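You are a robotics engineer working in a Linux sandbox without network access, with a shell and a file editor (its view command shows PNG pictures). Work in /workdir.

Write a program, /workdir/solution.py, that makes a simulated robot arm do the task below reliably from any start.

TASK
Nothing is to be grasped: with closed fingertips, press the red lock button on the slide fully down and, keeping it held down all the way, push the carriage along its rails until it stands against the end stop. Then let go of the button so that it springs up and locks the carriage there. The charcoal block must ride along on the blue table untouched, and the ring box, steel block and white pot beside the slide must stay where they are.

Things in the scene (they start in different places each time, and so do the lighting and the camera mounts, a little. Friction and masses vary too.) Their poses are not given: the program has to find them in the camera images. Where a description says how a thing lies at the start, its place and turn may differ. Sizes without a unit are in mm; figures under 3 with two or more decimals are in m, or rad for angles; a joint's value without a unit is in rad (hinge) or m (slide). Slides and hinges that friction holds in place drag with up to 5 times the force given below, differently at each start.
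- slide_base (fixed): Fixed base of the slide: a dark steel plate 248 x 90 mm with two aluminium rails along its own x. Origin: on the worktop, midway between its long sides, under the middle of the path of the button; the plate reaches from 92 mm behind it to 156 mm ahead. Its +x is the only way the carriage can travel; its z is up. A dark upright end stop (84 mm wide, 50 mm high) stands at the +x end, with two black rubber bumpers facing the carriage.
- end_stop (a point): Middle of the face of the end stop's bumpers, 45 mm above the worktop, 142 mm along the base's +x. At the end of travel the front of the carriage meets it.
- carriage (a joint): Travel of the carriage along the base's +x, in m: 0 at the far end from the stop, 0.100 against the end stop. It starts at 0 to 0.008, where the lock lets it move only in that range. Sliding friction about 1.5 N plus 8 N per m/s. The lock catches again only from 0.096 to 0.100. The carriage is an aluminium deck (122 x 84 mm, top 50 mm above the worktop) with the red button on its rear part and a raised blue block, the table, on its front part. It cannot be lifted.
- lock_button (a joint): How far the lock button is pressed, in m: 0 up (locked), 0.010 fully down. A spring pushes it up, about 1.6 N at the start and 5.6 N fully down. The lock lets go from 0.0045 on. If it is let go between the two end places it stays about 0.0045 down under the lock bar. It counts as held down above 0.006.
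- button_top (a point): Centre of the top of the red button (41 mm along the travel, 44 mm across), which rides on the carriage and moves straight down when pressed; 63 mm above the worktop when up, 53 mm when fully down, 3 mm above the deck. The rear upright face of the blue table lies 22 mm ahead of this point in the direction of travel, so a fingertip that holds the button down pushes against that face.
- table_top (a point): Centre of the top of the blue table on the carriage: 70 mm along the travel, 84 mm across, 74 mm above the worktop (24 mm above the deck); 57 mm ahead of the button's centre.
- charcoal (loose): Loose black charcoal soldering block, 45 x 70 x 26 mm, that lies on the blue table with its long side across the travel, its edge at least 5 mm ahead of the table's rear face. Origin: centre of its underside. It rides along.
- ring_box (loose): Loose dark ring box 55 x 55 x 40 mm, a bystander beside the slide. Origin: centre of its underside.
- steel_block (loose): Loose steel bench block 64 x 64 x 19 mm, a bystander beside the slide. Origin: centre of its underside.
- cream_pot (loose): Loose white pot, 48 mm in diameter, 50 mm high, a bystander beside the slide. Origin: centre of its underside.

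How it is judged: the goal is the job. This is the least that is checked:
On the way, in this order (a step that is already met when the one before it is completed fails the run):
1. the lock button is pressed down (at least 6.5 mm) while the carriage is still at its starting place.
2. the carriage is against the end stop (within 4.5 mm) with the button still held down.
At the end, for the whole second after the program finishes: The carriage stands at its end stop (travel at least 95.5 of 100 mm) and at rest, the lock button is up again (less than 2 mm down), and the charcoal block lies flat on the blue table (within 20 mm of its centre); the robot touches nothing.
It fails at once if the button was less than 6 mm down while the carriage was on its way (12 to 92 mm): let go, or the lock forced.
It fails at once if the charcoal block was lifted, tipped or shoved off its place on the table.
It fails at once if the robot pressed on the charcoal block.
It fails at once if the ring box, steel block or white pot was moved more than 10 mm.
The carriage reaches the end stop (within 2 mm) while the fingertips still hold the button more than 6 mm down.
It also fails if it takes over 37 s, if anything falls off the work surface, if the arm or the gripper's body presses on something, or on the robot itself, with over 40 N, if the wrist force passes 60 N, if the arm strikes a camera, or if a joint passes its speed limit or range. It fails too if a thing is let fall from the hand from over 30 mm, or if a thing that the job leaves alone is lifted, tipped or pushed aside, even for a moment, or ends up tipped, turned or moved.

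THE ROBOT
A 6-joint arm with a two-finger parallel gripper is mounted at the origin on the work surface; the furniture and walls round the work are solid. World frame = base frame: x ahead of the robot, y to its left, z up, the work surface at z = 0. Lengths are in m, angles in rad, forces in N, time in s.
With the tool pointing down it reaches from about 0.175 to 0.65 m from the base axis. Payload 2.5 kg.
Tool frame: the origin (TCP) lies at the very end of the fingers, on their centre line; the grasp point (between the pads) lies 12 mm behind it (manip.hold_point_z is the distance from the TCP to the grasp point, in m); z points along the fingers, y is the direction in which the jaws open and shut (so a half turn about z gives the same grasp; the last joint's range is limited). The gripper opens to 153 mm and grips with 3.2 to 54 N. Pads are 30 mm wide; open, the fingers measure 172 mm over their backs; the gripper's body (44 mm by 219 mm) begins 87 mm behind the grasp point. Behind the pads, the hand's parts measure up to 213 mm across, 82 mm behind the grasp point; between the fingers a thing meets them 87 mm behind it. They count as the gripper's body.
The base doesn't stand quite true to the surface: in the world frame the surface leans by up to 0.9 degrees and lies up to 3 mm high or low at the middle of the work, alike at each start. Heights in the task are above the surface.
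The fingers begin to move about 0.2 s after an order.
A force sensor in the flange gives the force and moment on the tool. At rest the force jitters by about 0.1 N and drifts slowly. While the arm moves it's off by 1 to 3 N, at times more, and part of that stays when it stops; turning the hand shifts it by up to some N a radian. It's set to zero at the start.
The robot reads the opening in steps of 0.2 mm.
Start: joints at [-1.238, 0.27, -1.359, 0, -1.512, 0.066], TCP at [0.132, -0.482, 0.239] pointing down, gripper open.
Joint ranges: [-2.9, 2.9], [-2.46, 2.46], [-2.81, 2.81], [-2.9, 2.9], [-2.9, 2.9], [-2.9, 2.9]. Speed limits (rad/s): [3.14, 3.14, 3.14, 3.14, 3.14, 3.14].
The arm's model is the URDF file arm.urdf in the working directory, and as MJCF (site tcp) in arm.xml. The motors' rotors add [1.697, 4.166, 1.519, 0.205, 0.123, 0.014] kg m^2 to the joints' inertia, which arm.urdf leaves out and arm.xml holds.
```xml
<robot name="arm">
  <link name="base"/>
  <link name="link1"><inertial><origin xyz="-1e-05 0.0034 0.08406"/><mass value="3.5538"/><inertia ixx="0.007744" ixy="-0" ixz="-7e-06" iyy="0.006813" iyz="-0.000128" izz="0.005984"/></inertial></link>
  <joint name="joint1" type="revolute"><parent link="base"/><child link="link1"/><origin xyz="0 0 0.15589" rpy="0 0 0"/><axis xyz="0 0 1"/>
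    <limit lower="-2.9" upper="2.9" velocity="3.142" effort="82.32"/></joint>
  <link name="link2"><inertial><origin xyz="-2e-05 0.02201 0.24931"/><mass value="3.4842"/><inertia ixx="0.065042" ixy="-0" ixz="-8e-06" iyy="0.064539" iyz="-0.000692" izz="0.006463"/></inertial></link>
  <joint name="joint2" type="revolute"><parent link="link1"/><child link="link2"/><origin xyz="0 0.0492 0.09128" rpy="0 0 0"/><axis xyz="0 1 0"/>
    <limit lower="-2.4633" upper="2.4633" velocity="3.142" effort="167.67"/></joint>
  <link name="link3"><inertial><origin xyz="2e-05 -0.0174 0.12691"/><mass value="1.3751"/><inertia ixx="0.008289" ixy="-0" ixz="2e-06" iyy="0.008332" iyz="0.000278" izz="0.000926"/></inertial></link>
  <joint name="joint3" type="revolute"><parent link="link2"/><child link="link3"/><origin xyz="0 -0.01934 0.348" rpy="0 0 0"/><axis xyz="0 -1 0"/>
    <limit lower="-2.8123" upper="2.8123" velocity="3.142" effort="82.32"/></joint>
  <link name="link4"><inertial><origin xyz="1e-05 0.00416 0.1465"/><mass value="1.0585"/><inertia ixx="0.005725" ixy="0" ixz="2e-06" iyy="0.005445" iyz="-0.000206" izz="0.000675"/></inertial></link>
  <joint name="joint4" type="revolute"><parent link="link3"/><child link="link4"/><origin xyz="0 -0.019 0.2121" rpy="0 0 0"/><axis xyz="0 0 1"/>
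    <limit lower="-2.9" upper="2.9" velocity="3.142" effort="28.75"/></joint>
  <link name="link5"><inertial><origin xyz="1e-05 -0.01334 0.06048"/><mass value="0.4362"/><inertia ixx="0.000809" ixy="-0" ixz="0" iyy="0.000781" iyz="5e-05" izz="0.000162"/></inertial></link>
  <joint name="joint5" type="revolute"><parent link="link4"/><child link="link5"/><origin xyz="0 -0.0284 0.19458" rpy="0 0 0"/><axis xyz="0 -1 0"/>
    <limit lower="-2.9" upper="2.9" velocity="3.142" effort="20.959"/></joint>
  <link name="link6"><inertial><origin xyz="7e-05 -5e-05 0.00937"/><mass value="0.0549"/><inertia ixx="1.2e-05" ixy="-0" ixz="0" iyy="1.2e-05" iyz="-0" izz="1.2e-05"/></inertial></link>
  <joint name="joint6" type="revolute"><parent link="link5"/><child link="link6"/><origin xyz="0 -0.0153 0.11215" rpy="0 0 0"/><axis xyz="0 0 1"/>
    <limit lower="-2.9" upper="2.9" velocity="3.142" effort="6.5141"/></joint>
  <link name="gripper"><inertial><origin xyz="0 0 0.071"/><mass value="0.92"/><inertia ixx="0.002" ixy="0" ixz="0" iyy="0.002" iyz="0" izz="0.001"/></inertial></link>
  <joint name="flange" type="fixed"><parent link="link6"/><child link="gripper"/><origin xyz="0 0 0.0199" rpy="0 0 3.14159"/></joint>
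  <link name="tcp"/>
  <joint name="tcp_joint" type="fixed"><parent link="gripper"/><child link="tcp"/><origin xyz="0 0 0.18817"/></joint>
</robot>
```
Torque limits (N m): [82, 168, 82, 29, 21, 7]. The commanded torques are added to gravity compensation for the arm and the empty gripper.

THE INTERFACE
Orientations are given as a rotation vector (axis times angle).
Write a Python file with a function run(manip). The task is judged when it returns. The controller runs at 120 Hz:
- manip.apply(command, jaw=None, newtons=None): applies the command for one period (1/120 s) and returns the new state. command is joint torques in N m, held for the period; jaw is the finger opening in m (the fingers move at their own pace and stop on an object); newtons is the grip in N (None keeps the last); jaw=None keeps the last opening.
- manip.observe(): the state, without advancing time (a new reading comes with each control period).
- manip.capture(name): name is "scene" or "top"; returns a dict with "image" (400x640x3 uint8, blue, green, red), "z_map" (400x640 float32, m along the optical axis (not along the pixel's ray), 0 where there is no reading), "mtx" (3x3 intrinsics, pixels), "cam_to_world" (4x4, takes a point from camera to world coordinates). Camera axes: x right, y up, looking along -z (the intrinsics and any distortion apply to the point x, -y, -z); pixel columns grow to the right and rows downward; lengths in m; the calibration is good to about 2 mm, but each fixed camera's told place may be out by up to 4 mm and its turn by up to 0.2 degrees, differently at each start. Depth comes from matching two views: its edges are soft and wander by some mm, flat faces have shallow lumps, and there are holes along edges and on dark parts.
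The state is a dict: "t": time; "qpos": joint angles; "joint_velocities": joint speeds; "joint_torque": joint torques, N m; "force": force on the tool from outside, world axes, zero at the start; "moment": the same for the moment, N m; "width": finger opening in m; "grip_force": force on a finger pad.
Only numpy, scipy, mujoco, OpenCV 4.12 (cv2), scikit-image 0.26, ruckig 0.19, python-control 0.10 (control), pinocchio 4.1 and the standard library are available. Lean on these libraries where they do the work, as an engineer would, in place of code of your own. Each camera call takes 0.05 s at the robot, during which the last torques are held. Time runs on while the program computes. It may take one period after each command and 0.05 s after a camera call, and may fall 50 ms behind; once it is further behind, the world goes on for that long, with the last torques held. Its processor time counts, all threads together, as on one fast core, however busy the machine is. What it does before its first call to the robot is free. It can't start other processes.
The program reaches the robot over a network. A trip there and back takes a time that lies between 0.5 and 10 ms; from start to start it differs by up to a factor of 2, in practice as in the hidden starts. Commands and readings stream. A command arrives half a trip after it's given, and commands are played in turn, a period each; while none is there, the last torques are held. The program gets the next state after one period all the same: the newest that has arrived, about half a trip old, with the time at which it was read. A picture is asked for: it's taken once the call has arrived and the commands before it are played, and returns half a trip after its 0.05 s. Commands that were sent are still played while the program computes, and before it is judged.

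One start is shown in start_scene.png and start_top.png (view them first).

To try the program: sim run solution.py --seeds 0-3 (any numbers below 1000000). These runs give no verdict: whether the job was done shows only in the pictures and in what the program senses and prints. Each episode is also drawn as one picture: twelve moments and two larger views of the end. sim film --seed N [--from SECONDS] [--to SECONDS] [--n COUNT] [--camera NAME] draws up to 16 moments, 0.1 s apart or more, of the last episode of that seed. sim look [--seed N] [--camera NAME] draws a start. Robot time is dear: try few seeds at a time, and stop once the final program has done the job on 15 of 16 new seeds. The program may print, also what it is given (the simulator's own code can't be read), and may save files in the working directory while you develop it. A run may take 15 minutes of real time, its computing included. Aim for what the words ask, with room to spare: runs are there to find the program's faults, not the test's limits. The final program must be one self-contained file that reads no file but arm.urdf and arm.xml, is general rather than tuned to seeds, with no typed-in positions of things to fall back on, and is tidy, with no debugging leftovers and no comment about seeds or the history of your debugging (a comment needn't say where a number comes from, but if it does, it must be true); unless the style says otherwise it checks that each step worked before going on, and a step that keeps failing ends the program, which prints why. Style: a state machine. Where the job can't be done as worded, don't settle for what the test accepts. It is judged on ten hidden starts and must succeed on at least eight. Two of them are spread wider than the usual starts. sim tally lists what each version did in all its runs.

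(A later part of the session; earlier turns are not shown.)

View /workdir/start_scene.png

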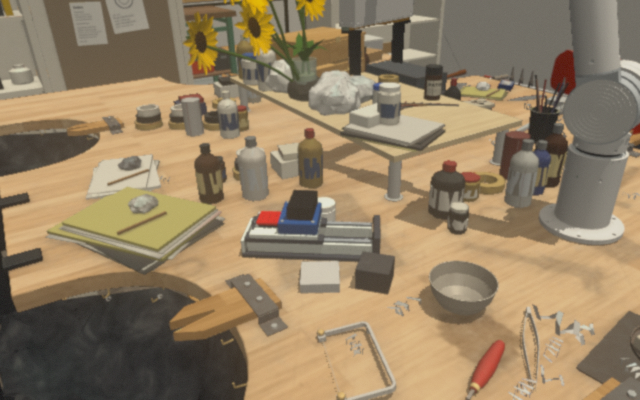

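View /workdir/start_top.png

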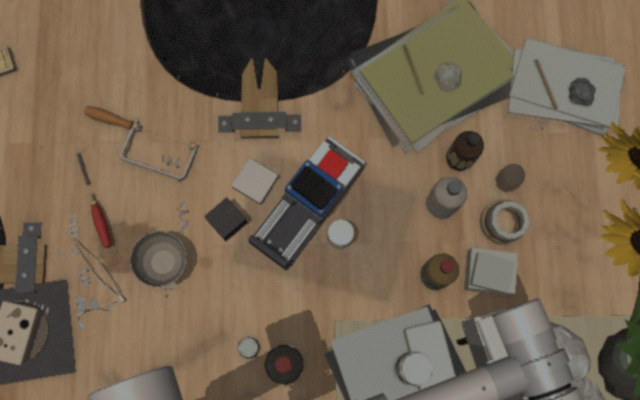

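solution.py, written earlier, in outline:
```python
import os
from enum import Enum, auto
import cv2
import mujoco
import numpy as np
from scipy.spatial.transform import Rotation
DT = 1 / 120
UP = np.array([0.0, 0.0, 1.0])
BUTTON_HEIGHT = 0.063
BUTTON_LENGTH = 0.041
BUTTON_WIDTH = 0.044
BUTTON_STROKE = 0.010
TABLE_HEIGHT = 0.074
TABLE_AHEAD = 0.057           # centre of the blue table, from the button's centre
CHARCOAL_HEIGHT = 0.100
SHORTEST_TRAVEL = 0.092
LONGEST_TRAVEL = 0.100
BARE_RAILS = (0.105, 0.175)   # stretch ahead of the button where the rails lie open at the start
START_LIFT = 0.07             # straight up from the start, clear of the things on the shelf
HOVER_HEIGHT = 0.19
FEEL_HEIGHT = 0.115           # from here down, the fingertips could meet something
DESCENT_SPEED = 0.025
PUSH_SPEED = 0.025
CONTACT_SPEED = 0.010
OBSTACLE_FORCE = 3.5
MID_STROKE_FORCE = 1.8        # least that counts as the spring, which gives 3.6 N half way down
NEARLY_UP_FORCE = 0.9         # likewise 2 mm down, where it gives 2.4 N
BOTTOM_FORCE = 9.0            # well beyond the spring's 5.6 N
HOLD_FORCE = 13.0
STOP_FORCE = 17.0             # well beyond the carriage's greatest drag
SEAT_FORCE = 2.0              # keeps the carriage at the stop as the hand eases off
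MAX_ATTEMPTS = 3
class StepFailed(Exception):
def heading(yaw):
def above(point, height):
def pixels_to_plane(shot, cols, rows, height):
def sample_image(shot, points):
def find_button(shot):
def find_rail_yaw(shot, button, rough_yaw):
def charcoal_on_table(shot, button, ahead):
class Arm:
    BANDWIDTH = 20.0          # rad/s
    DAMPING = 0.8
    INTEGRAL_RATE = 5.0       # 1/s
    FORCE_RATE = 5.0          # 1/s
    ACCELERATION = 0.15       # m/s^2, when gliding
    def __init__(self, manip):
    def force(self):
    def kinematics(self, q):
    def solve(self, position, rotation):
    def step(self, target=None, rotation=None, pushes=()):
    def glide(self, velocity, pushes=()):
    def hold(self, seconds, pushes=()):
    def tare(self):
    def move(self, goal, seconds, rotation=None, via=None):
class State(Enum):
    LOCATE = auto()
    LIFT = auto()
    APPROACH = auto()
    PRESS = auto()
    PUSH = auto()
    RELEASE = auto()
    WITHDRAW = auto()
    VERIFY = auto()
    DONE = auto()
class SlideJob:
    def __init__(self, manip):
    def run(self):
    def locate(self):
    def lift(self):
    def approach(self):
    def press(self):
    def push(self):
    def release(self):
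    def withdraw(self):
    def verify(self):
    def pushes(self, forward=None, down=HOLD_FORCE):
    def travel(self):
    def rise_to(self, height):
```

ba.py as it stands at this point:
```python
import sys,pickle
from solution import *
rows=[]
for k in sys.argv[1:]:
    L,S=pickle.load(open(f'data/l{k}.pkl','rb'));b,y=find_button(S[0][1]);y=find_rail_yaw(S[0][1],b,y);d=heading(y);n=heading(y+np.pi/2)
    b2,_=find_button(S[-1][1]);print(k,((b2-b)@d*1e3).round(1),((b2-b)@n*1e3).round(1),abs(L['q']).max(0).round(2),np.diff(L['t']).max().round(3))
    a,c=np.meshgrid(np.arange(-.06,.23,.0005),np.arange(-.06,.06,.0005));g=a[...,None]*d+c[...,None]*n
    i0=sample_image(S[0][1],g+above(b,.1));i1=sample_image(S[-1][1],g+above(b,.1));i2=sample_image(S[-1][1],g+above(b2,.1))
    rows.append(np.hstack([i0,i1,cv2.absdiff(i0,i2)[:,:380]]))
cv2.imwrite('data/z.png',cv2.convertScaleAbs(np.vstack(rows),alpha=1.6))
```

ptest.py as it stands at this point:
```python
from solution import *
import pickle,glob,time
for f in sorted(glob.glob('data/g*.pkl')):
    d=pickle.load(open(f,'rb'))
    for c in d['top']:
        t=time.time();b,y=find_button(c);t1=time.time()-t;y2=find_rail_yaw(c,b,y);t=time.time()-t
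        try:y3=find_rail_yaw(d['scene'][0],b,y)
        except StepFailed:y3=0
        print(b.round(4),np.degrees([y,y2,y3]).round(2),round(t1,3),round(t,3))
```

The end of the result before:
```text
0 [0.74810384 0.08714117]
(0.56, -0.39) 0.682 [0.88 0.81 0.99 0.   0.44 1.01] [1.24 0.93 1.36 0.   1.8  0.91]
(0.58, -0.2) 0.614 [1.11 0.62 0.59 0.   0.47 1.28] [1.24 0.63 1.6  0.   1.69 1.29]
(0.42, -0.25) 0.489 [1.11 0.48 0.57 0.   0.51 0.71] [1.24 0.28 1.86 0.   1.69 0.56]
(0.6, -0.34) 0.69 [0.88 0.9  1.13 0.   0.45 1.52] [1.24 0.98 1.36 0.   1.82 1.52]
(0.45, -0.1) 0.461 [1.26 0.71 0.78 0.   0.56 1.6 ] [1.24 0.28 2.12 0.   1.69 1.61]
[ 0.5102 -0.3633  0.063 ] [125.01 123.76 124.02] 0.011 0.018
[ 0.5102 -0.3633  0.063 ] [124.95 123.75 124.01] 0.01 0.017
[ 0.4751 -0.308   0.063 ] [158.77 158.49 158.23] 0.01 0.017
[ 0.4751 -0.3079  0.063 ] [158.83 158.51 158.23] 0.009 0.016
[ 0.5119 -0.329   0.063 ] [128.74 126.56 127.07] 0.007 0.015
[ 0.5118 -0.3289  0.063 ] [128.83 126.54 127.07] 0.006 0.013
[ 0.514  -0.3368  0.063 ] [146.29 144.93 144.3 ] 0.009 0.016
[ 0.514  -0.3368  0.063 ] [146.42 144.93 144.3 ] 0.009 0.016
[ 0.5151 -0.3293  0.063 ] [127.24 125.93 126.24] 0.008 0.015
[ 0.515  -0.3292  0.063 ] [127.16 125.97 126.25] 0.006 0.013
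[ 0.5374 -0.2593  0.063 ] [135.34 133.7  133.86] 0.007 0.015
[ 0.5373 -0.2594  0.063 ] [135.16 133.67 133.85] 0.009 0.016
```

```bash
cd /workdir; sim run solution.py --seeds 100-107 > o1.txt; grep -vE "LIFT: |APPROACH: |WITHDRAW: |printed|drawn" o1.txt
cat > ends.py <<'E'
import sys,re,cv2,numpy as np
I=[cv2.imread(f) for f in re.findall(r'picture: (\S+)',open(sys.argv[1]).read())]
T=[cv2.resize(np.hstack([i[800:1020,200:470],i[800:1020,750:1020]]),None,fx=1.6,fy=1.6,interpolation=cv2.INTER_CUBIC) for i in I]
print(len(T))
if len(T)%2:T.append(T[0]*0)
cv2.imwrite('data/z.png',np.vstack([np.hstack(T[i:i+2]) for i in range(0,len(T),2)]))
E
python3 ends.py o1.txt
```

View /workdir/data/z.png

```text
seed 100: ran (25.07 s)
  peaks (forces smoothed over 0.04 s; joint_speed as a share of its limit): {'wrist_N': 21.27, 'joint_speed': 0.38}
    LOCATE: button at [ 0.497 -0.339], rails at 124.8 deg
    PRESS: button down at z = 0.0506, spring 3.6 N
    PUSH: end stop felt after 108.0 mm
    RELEASE: button followed the fingertips up with 1.9 N
    VERIFY: the camera shows a travel of 92.6 mm, charcoal on the table
    Done: the carriage is locked at the end stop.
seed 101: ran (25.48 s)
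  peaks (forces smoothed over 0.04 s; joint_speed as a share of its limit): {'wrist_N': 21.2, 'joint_speed': 0.47}
    LOCATE: button at [ 0.523 -0.336], rails at 145.4 deg
    PRESS: button down at z = 0.0509, spring 3.7 N
    PUSH: end stop felt after 110.6 mm
    RELEASE: button followed the fingertips up with 2.2 N
    VERIFY: the camera shows a travel of 98.0 mm, charcoal on the table
    Done: the carriage is locked at the end stop.
seed 102: ran (25.14 s)
  peaks (forces smoothed over 0.04 s; joint_speed as a share of its limit): {'wrist_N': 21.4, 'joint_speed': 0.42}
    LOCATE: button at [ 0.496 -0.307], rails at 134.6 deg
    PRESS: button down at z = 0.0507, spring 3.7 N
    PUSH: end stop felt after 107.9 mm
    RELEASE: button followed the fingertips up with 2.5 N
    VERIFY: the camera shows a travel of 94.9 mm, charcoal on the table
    Done: the carriage is locked at the end stop.
seed 103: ran (24.59 s)
  peaks (forces smoothed over 0.04 s; joint_speed as a share of its limit): {'wrist_N': 21.3, 'joint_speed': 0.41}
    LOCATE: button at [ 0.498 -0.347], rails at 155.1 deg
    PRESS: button down at z = 0.0506, spring 3.8 N
    PUSH: end stop felt after 102.1 mm
    RELEASE: button followed the fingertips up with 2.1 N
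    VERIFY: the camera shows a travel of 93.4 mm, charcoal on the table
    Done: the carriage is locked at the end stop.
seed 104: ran (24.99 s)
  peaks (forces smoothed over 0.04 s; joint_speed as a share of its limit): {'wrist_N': 22.34, 'joint_speed': 0.39}
    LOCATE: button at [ 0.492 -0.329], rails at 127.9 deg
    PRESS: button down at z = 0.0506, spring 3.7 N
    PUSH: end stop felt after 105.7 mm
    RELEASE: button followed the fingertips up with 2.5 N
    VERIFY: the camera shows a travel of 97.1 mm, charcoal on the table
    Done: the carriage is locked at the end stop.
seed 105: ran (25.12 s)
  peaks (forces smoothed over 0.04 s; joint_speed as a share of its limit): {'wrist_N': 20.98, 'joint_speed': 0.45}
    LOCATE: button at [ 0.488 -0.315], rails at 141.9 deg
    PRESS: button down at z = 0.0506, spring 4.0 N
    PUSH: end stop felt after 107.1 mm
    RELEASE: button followed the fingertips up with 2.3 N
    VERIFY: the camera shows a travel of 97.1 mm, charcoal on the table
    Done: the carriage is locked at the end stop.
seed 106: ran (24.82 s)
  peaks (forces smoothed over 0.04 s; joint_speed as a share of its limit): {'wrist_N': 21.27, 'joint_speed': 0.44}
    LOCATE: button at [ 0.518 -0.316], rails at 140.4 deg
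    PRESS: button down at z = 0.0510, spring 3.4 N
    PUSH: end stop felt after 104.2 mm
    RELEASE: button followed the fingertips up with 2.6 N
    VERIFY: the camera shows a travel of 92.4 mm, charcoal on the table
    Done: the carriage is locked at the end stop.
seed 107: ran (25.37 s)
  peaks (forces smoothed over 0.04 s; joint_speed as a share of its limit): {'wrist_N': 21.09, 'joint_speed': 0.48}
    LOCATE: button at [ 0.539 -0.275], rails at 150.6 deg
    PRESS: button down at z = 0.0513, spring 3.9 N
    PUSH: end stop felt after 110.7 mm
    RELEASE: button followed the fingertips up with 1.8 N
    VERIFY: the camera shows a travel of 96.2 mm, charcoal on the table
    Done: the carriage is locked at the end stop.
8 run
8
```

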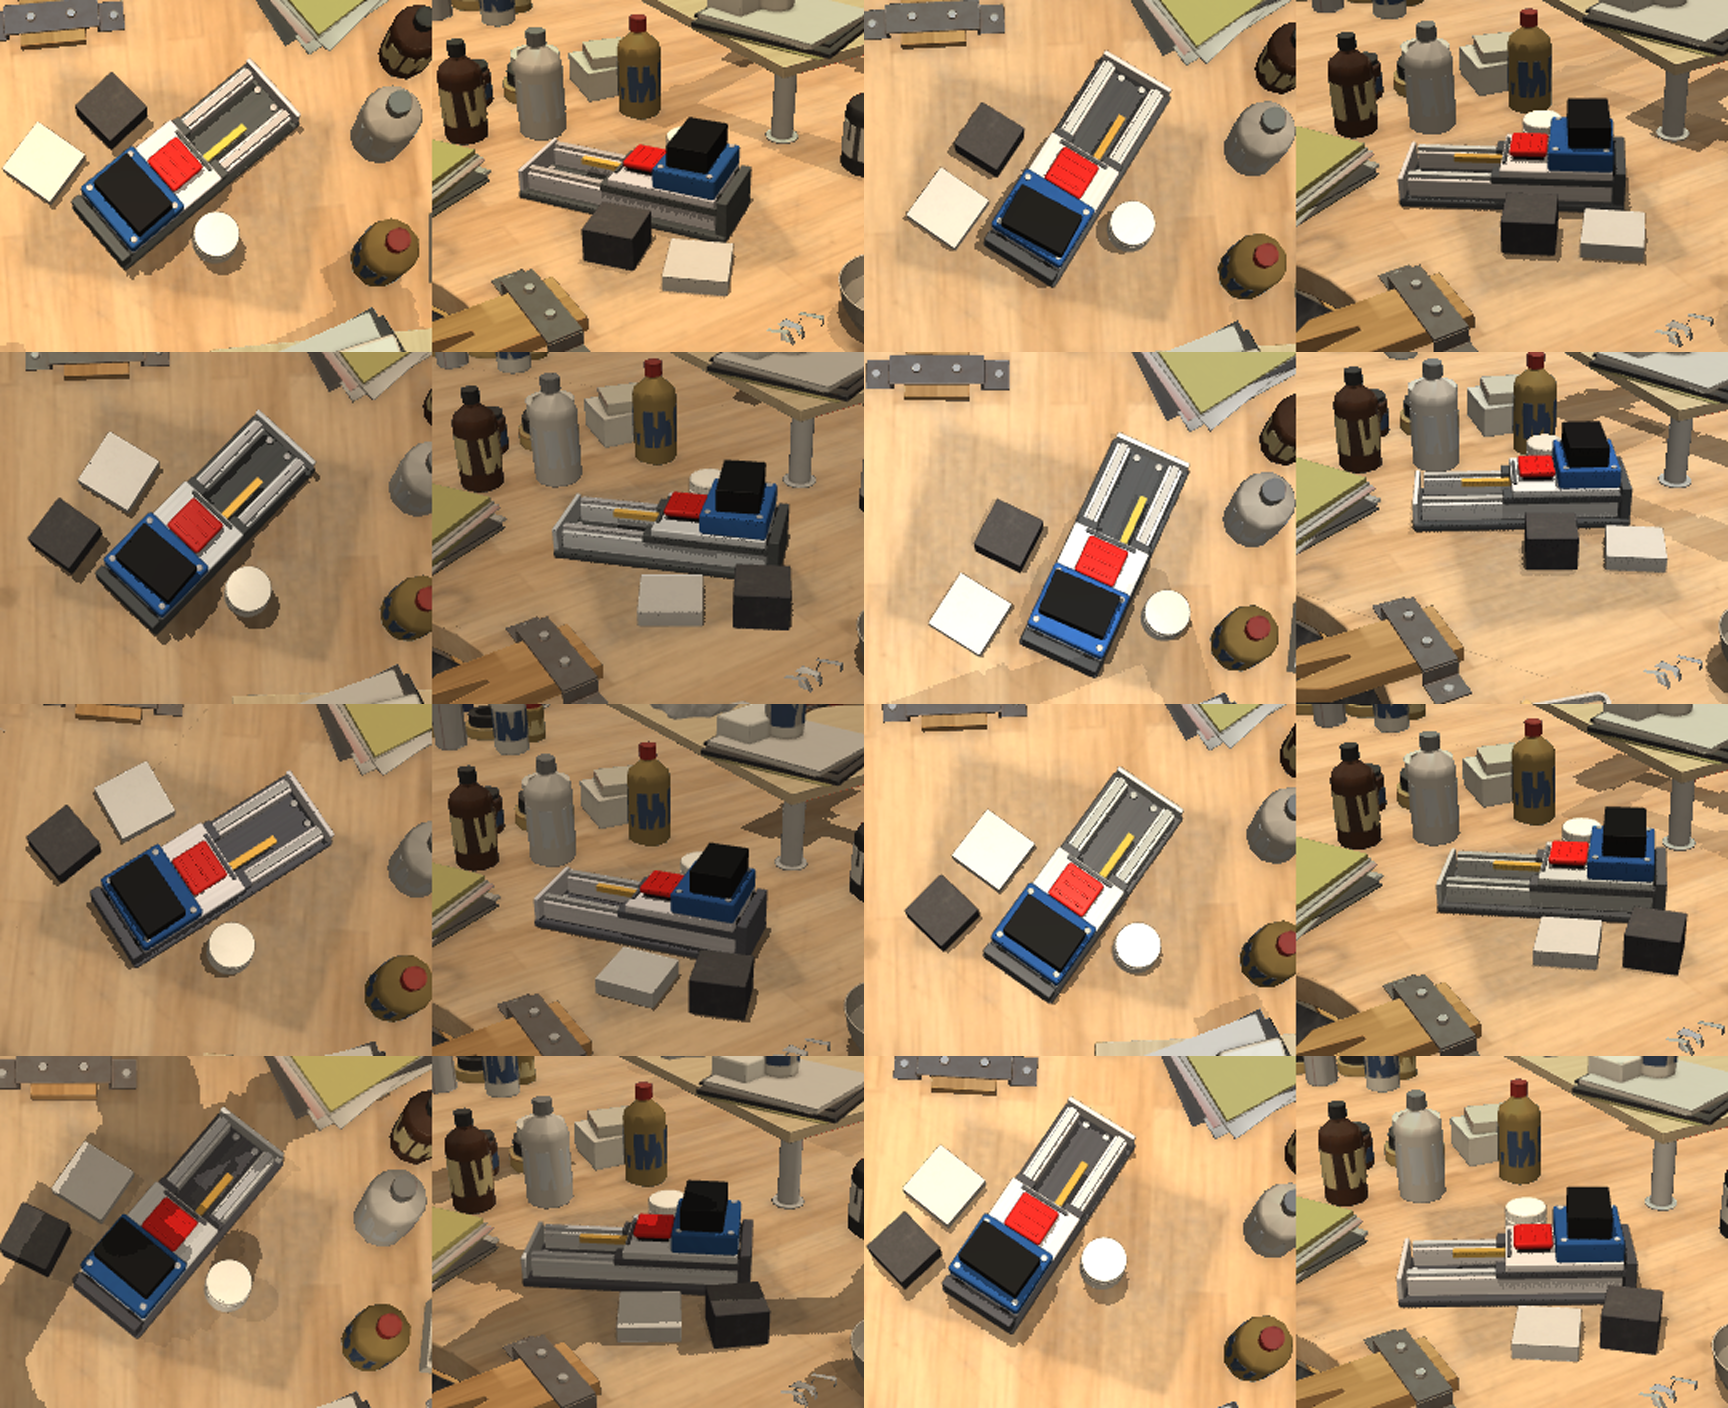

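```bash
cd /workdir; cat > shadow.py <<'E'
from solution import *
import pickle,glob
rng=np.random.default_rng(0);v,u=np.indices((400,640))
for k in (.55,.45,.35):
  E=[];bad=0
  for f in sorted(glob.glob('data/g*.pkl')):
    c=pickle.load(open(f,'rb'))['top'][0];b0,y=find_button(c);y0=find_rail_yaw(c,b0,y)
    for i in range(25):
        a=rng.uniform(0,np.pi);m=abs((u-rng.uniform(290,410))*np.cos(a)+(v-rng.uniform(150,250))*np.sin(a))<rng.uniform(20,80)
        c2=dict(c,image=(c['image']*np.where(m,k,1)[...,None]).astype('u1'))
        try:b,y=find_button(c2);y=find_rail_yaw(c2,b,y);E.append([np.linalg.norm(b-b0)*1e3,abs(np.degrees(y-y0))])
        except StepFailed as e: bad+=1
  print(k,bad,np.max(E,0))
E
python3 shadow.py; sim run solution.py --seeds 108-115 > o2.txt; grep -vE "LIFT: |APPROACH: |WITHDRAW: |printed|drawn" o2.txt; python3 ends.py o2.txt; sim tally; sed -n '/the job$/,$p' solution.py
```

View /workdir/data/z.png

```text
0.55 0 [0.31628013 0.90688236]
0.45 1 [0.33338397 4.3690967 ]
0.35 1 [1.16182788 8.79716515]
seed 108: ran (25.54 s)
  peaks (forces smoothed over 0.04 s; joint_speed as a share of its limit): {'wrist_N': 21.05, 'joint_speed': 0.44}
    LOCATE: button at [ 0.514 -0.367], rails at 136.3 deg
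    PRESS: button down at z = 0.0507, spring 4.0 N
    PUSH: end stop felt after 112.7 mm
    RELEASE: button followed the fingertips up with 1.9 N
    VERIFY: the camera shows a travel of 98.4 mm, charcoal on the table
    Done: the carriage is locked at the end stop.
seed 109: ran (25.22 s)
  peaks (forces smoothed over 0.04 s; joint_speed as a share of its limit): {'wrist_N': 21.0, 'joint_speed': 0.43}
    LOCATE: button at [ 0.48 -0.33], rails at 135.5 deg
    PRESS: button down at z = 0.0505, spring 3.7 N
    PUSH: end stop felt after 109.6 mm
    RELEASE: button followed the fingertips up with 2.4 N
    VERIFY: the camera shows a travel of 95.7 mm, charcoal on the table
    Done: the carriage is locked at the end stop.
seed 110: ran (24.96 s)
  peaks (forces smoothed over 0.04 s; joint_speed as a share of its limit): {'wrist_N': 20.84, 'joint_speed': 0.46}
    LOCATE: button at [ 0.504 -0.357], rails at 142.1 deg
    PRESS: button down at z = 0.0507, spring 3.8 N
    PUSH: end stop felt after 105.5 mm
    RELEASE: button followed the fingertips up with 2.1 N
    VERIFY: the camera shows a travel of 98.3 mm, charcoal on the table
    Done: the carriage is locked at the end stop.
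seed 111: ran (25.08 s)
  peaks (forces smoothed over 0.04 s; joint_speed as a share of its limit): {'wrist_N': 20.71, 'joint_speed': 0.47}
    LOCATE: button at [ 0.518 -0.298], rails at 147.5 deg
    PRESS: button down at z = 0.0510, spring 3.8 N
    PUSH: end stop felt after 107.9 mm
    RELEASE: button followed the fingertips up with 2.3 N
    VERIFY: the camera shows a travel of 94.1 mm, charcoal on the table
    Done: the carriage is locked at the end stop.
seed 112: ran (25.24 s)
  peaks (forces smoothed over 0.04 s; joint_speed as a share of its limit): {'wrist_N': 21.68, 'joint_speed': 0.37}
    LOCATE: button at [ 0.455 -0.304], rails at 123.8 deg
    PRESS: button down at z = 0.0504, spring 3.8 N
    PUSH: end stop felt after 108.7 mm
    RELEASE: button followed the fingertips up with 2.1 N
    VERIFY: the camera shows a travel of 99.6 mm, charcoal on the table
    Done: the carriage is locked at the end stop.
seed 113: ran (25.41 s)
  peaks (forces smoothed over 0.04 s; joint_speed as a share of its limit): {'wrist_N': 20.88, 'joint_speed': 0.45}
    LOCATE: button at [ 0.485 -0.347], rails at 145.8 deg
    PRESS: button down at z = 0.0505, spring 4.0 N
    PUSH: end stop felt after 110.9 mm
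    RELEASE: button followed the fingertips up with 1.9 N
    VERIFY: the camera shows a travel of 96.7 mm, charcoal on the table
    Done: the carriage is locked at the end stop.
seed 114: ran (24.75 s)
  peaks (forces smoothed over 0.04 s; joint_speed as a share of its limit): {'wrist_N': 20.92, 'joint_speed': 0.41}
    LOCATE: button at [ 0.491 -0.373], rails at 149.4 deg
    PRESS: button down at z = 0.0505, spring 3.4 N
    PUSH: end stop felt after 103.1 mm
    RELEASE: button followed the fingertips up with 1.6 N
    VERIFY: the camera shows a travel of 95.4 mm, charcoal on the table
    Done: the carriage is locked at the end stop.
seed 115: ran (25.48 s)
  peaks (forces smoothed over 0.04 s; joint_speed as a share of its limit): {'wrist_N': 20.72, 'joint_speed': 0.44}
    LOCATE: button at [ 0.542 -0.327], rails at 153.6 deg
    PRESS: button down at z = 0.0511, spring 3.7 N
    PUSH: end stop felt after 111.6 mm
    RELEASE: button followed the fingertips up with 2.2 N
    VERIFY: the camera shows a travel of 100.2 mm, charcoal on the table
    Done: the carriage is locked at the end stop.
8 run
8
version 1, grab.py: 6 runs, on seeds 0-5; peak wrist force 0 N, highest fall 0 mm, largest shift of a thing to be left alone 0 mm
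version 2, dev.py: 1 runs, on seeds 0; peak wrist force 2 N, highest fall 0 mm, largest shift of a thing to be left alone 0 mm
version 3, dev.py: 2 runs, on seeds 0-1; peak wrist force 22 N, highest fall 0 mm, largest shift of a thing to be left alone 0 mm
version 4, dev.py: 4 runs, on seeds 2-5; peak wrist force 22 N, highest fall 0 mm, largest shift of a thing to be left alone 0 mm
version 5, solution.py as it stands: 16 runs, on seeds 100-115; peak wrist force 22 N, highest fall 0 mm, largest shift of a thing to be left alone 0 mm
# ---------------------------------------------------------------- the job

class State(Enum):
    LOCATE = auto()
    LIFT = auto()
    APPROACH = auto()
    PRESS = auto()
    PUSH = auto()
    RELEASE = auto()
    WITHDRAW = auto()
    VERIFY = auto()
    DONE = auto()


class SlideJob:
    """State machine. Each step checks its own result and raises StepFailed if it is wrong."""

    def __init__(self, manip):
        self.manip = manip
        self.arm = Arm(manip)
        self.lookout = self.arm.tip + START_LIFT * UP
        self.lookout_rotation = self.arm.rotation
        self.button = None        # top of the button, as first seen
        self.ahead = None         # direction of travel
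        self.aim = None           # from where the fingertips feel their way down
        self.first_press = None   # the fingertips when the button first went fully down

    def run(self):
        # state: (step, state after success, state after failure)
        transitions = {
            State.LOCATE: (self.locate, State.LIFT, State.LOCATE),
            State.LIFT: (self.lift, State.APPROACH, State.LIFT),
            State.APPROACH: (self.approach, State.PRESS, State.APPROACH),
            State.PRESS: (self.press, State.PUSH, State.PRESS),
            State.PUSH: (self.push, State.RELEASE, State.PUSH),
            State.RELEASE: (self.release, State.WITHDRAW, State.PRESS),
            State.WITHDRAW: (self.withdraw, State.VERIFY, State.WITHDRAW),
            State.VERIFY: (self.verify, State.DONE, State.VERIFY),
        }
        failures = dict.fromkeys(transitions, 0)
        state = State.LOCATE
        while state is not State.DONE:
            step, after_success, after_failure = transitions[state]
            try:
                print(f"{state.name}: {step()}")
                state = after_success
            except StepFailed as reason:
                failures[state] += 1
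                print(f"{state.name} failed: {reason}")
                if failures[state] == MAX_ATTEMPTS:
                    print(f"Giving up: {state.name} failed {MAX_ATTEMPTS} times.")
                    self.rise_to(FEEL_HEIGHT)
                    return
                state = after_failure
        print("Done: the carriage is locked at the end stop.")

    def locate(self):
        shot = self.manip.capture("top")
        self.button, rough_yaw = find_button(shot)
        yaw = find_rail_yaw(shot, self.button, rough_yaw)
        self.ahead = heading(yaw)
        self.aim = above(self.button, FEEL_HEIGHT)
        return f"button at {self.button[:2].round(3)}, rails at {np.degrees(yaw):.1f} deg"

    def lift(self):
        self.arm.move(self.lookout, 0.9)
        self.check_arrived()
        return "hand raised"

    def approach(self):
        """Close the fingers and bring them over the button, turning the last joint least."""
        arm = self.arm
        arm.jaw = 0.0
        swing = np.arctan2(self.aim[1], self.aim[0]) - np.arctan2(arm.tip[1], arm.tip[0])
        swung = Rotation.from_rotvec(swing * UP) * arm.rotation
        choices = [Rotation.from_matrix(np.column_stack([np.cross(jaws, -UP), jaws, -UP]))
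                   for jaws in (self.ahead, -self.ahead)]
        rotation = min(choices, key=lambda choice: (choice * swung.inv()).magnitude())
        arm.move(above(self.aim, HOVER_HEIGHT), 2.3, rotation, via=above(self.aim, arm.target[2]))
        self.check_arrived()
        if arm.state["width"] > 0.003:
            raise StepFailed("the fingers did not close")
        return "closed fingers above the button"

    def press(self):
        """Go down to a hard stop, which must come at the end of the button's springy stroke."""
        arm = self.arm
        self.rise_to(self.aim[2])
        if np.linalg.norm(self.aim - arm.target) > 0.001:
            arm.move(self.aim, 1.0)
            arm.hold(0.2)
        arm.tare()
        heights, forces = [], []
        while True:
            early = arm.tip[2] > TABLE_HEIGHT + 0.008
            arm.glide(-UP * (DESCENT_SPEED if early else CONTACT_SPEED))
            heights.append(arm.tip[2])
            forces.append(arm.force[2])
            if arm.force[2] > (OBSTACLE_FORCE if early else BOTTOM_FORCE):
                break
            if arm.target[2] < BUTTON_HEIGHT - BUTTON_STROKE - 0.012:
                raise StepFailed("felt nothing where the button should be")

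        over_bottom = np.array(heights) - arm.tip[2]
        stroke = np.array(forces)[(over_bottom > 0.002) & (over_bottom < 0.007)]
        if early or stroke.size == 0 or stroke.mean() < MID_STROKE_FORCE:
            if arm.tip[2] > BUTTON_HEIGHT:
                self.aim = self.aim - 0.007 * self.ahead
            raise StepFailed(f"met something other than the button at z = {arm.tip[2]:.3f}")
        arm.hold(0.4, self.pushes())
        if arm.hold(0.2, self.pushes())[2] < BOTTOM_FORCE:
            raise StepFailed("the button is not held against its bottom")
        if self.first_press is None:
            self.first_press = arm.tip
        return f"button down at z = {arm.tip[2]:.4f}, spring {stroke.mean():.1f} N"

    def push(self):
        """Advance with the button held down until the carriage stands firm."""
        arm = self.arm
        deadline = arm.state["t"] + 10.0
        while -self.ahead @ arm.force < STOP_FORCE:
            if self.travel() > LONGEST_TRAVEL + BUTTON_LENGTH or arm.state["t"] > deadline:
                arm.hold(0.3, self.pushes())
                raise StepFailed(f"no end stop felt after {1000 * self.travel():.0f} mm")
            speed = PUSH_SPEED if self.travel() < SHORTEST_TRAVEL - 0.004 else CONTACT_SPEED
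            held = arm.force[2] > BOTTOM_FORCE
            arm.glide(self.ahead * (speed if held else 0.0), self.pushes())

        arm.hold(0.3, self.pushes(STOP_FORCE))
        stalled_at = self.travel()
        arm.hold(0.4, self.pushes(STOP_FORCE))
        if self.travel() - stalled_at > 0.001:
            raise StepFailed("the carriage still gives way")
        if self.travel() < SHORTEST_TRAVEL - 0.002:
            raise StepFailed(f"the carriage jams after {1000 * self.travel():.0f} mm")
        return f"end stop felt after {1000 * self.travel():.1f} mm"

    def release(self):
        """Ease off and rise with the button, which comes fully up only where the lock catches."""
        arm = self.arm
        arm.hold(0.7, self.pushes(SEAT_FORCE))
        top = arm.tip + BUTTON_STROKE * UP
        arm.hold(0.4, self.pushes(SEAT_FORCE, down=HOLD_FORCE / 2))
        arm.move(top - 0.002 * UP, 0.9)
        arm.hold(0.1)
        nearly_up = arm.hold(0.25)
        arm.move(top + 0.004 * UP, 0.5)
        self.aim = arm.target - 0.008 * self.ahead
        arm.move(self.aim, 0.6)
        spring = (nearly_up - arm.hold(0.25))[2]
        if spring < NEARLY_UP_FORCE:
            raise StepFailed(f"the button did not follow the fingertips up ({spring:.1f} N)")
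        return f"button followed the fingertips up with {spring:.1f} N"

    def withdraw(self):
        self.rise_to(HOVER_HEIGHT)
        self.arm.move(self.lookout, 2.3, self.lookout_rotation,
                      via=above(self.arm.target, self.lookout[2]))
        self.check_arrived()
        return "clear of the slide"

    def verify(self):
        self.arm.hold(0.2)
        shot = self.manip.capture("top")
        button, _ = find_button(shot)
        moved = self.ahead @ (button - self.button)
        if not SHORTEST_TRAVEL - 0.004 < moved < LONGEST_TRAVEL + 0.004:
            raise StepFailed(f"the camera shows a travel of {1000 * moved:.1f} mm")
        if not charcoal_on_table(shot, button, self.ahead):
            raise StepFailed("the charcoal block is not on the middle of the blue table")
        return f"the camera shows a travel of {1000 * moved:.1f} mm, charcoal on the table"

    def pushes(self, forward=None, down=HOLD_FORCE):
        """Forces that hold the button down, let the rails steer and, if given, lean forward."""
        pushes = [(-UP, down), (np.cross(UP, self.ahead), 0.0)]
        return pushes if forward is None else pushes + [(self.ahead, forward)]

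    def travel(self):
        return self.ahead @ (self.arm.tip - self.first_press)

    def rise_to(self, height):
        if self.arm.target[2] < height - 0.001:
            self.arm.hold(0.1)
            self.arm.move(above(self.arm.target, height), 1.2)

    def check_arrived(self):
        miss = np.linalg.norm(self.arm.tip - self.arm.target)
        if miss > 0.004:
            raise StepFailed(f"the hand is {1000 * miss:.0f} mm from where it should be")


def run(manip):
    SlideJob(manip).run()
```

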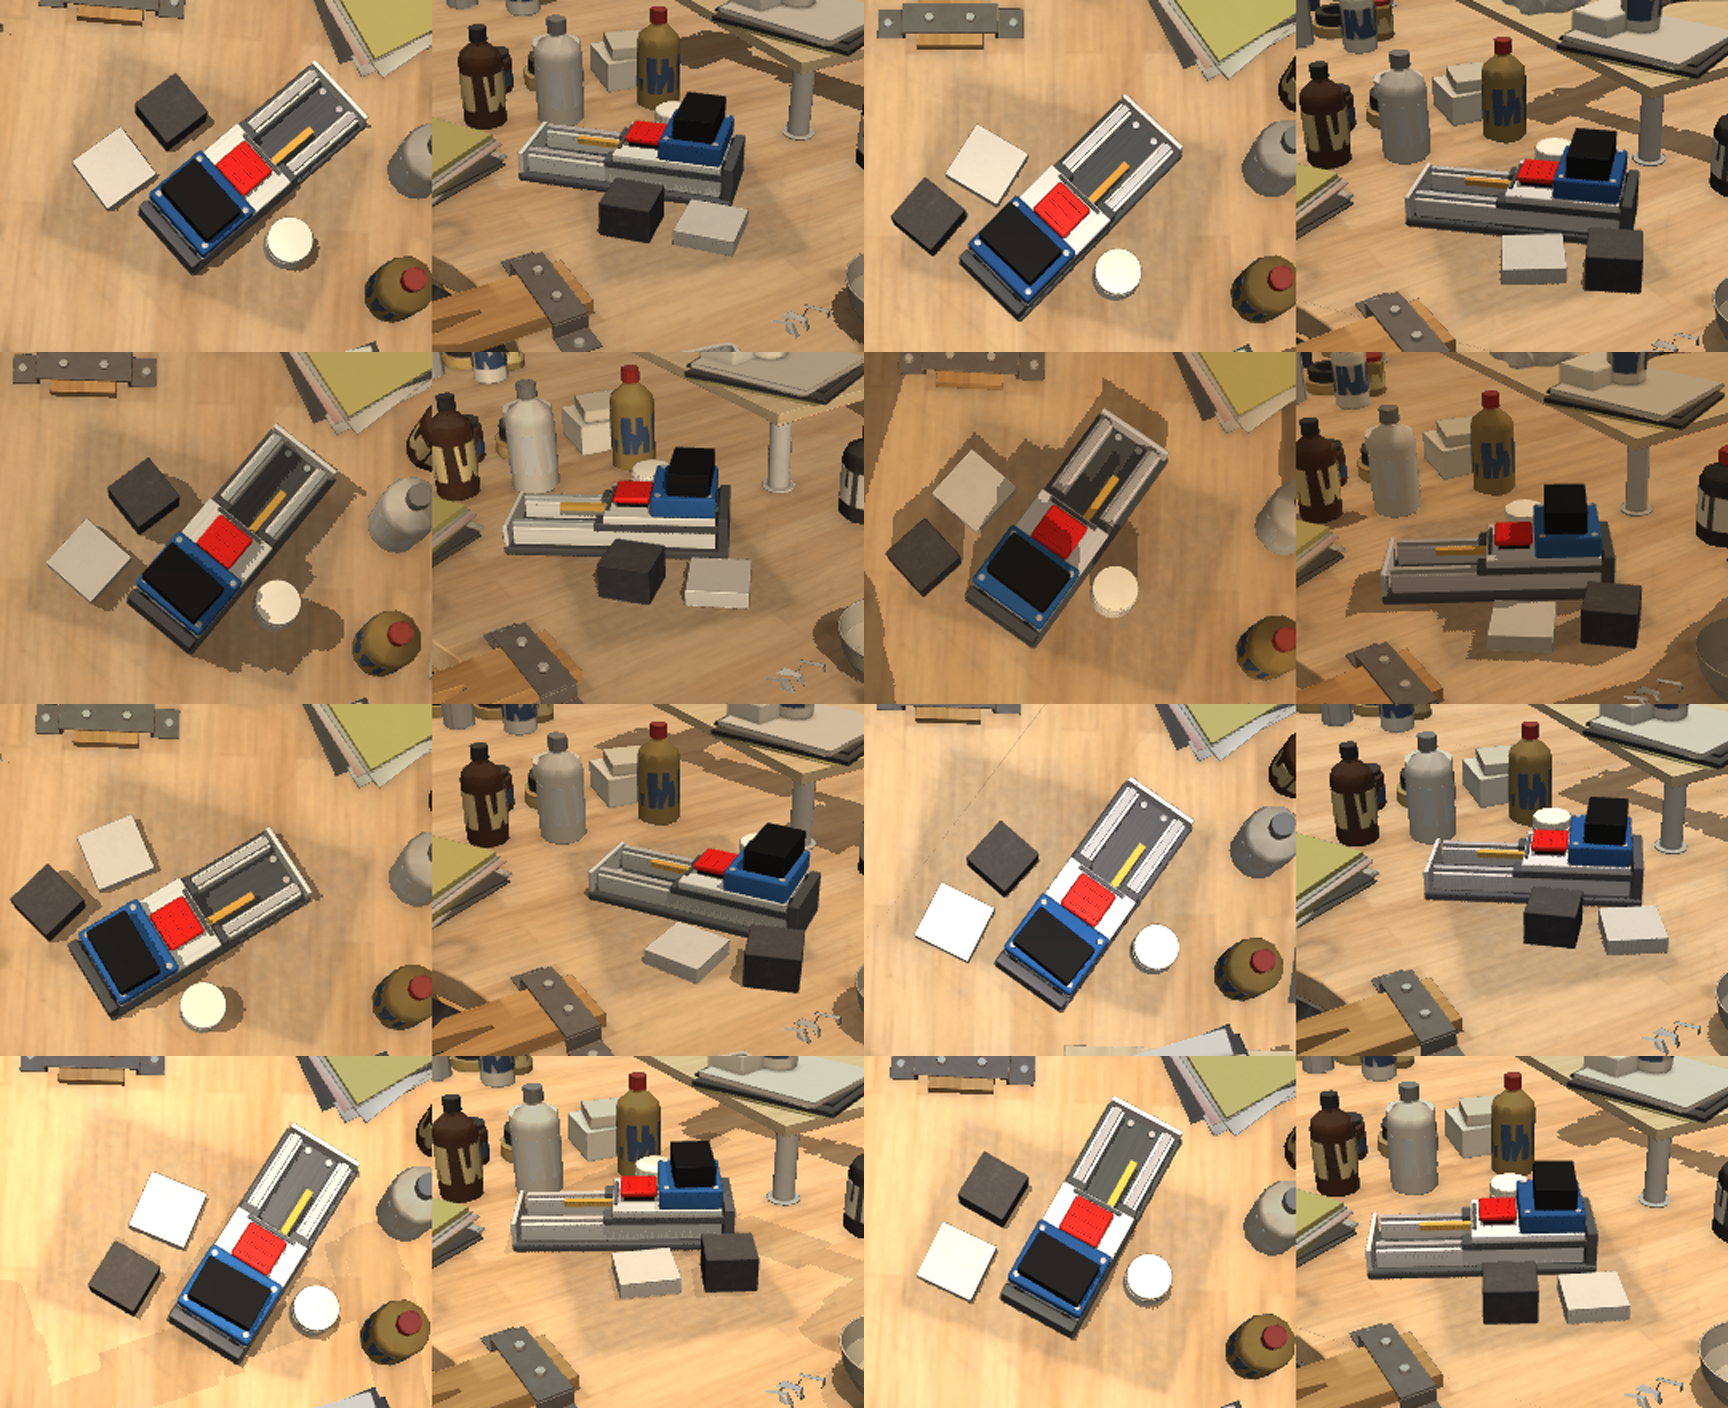

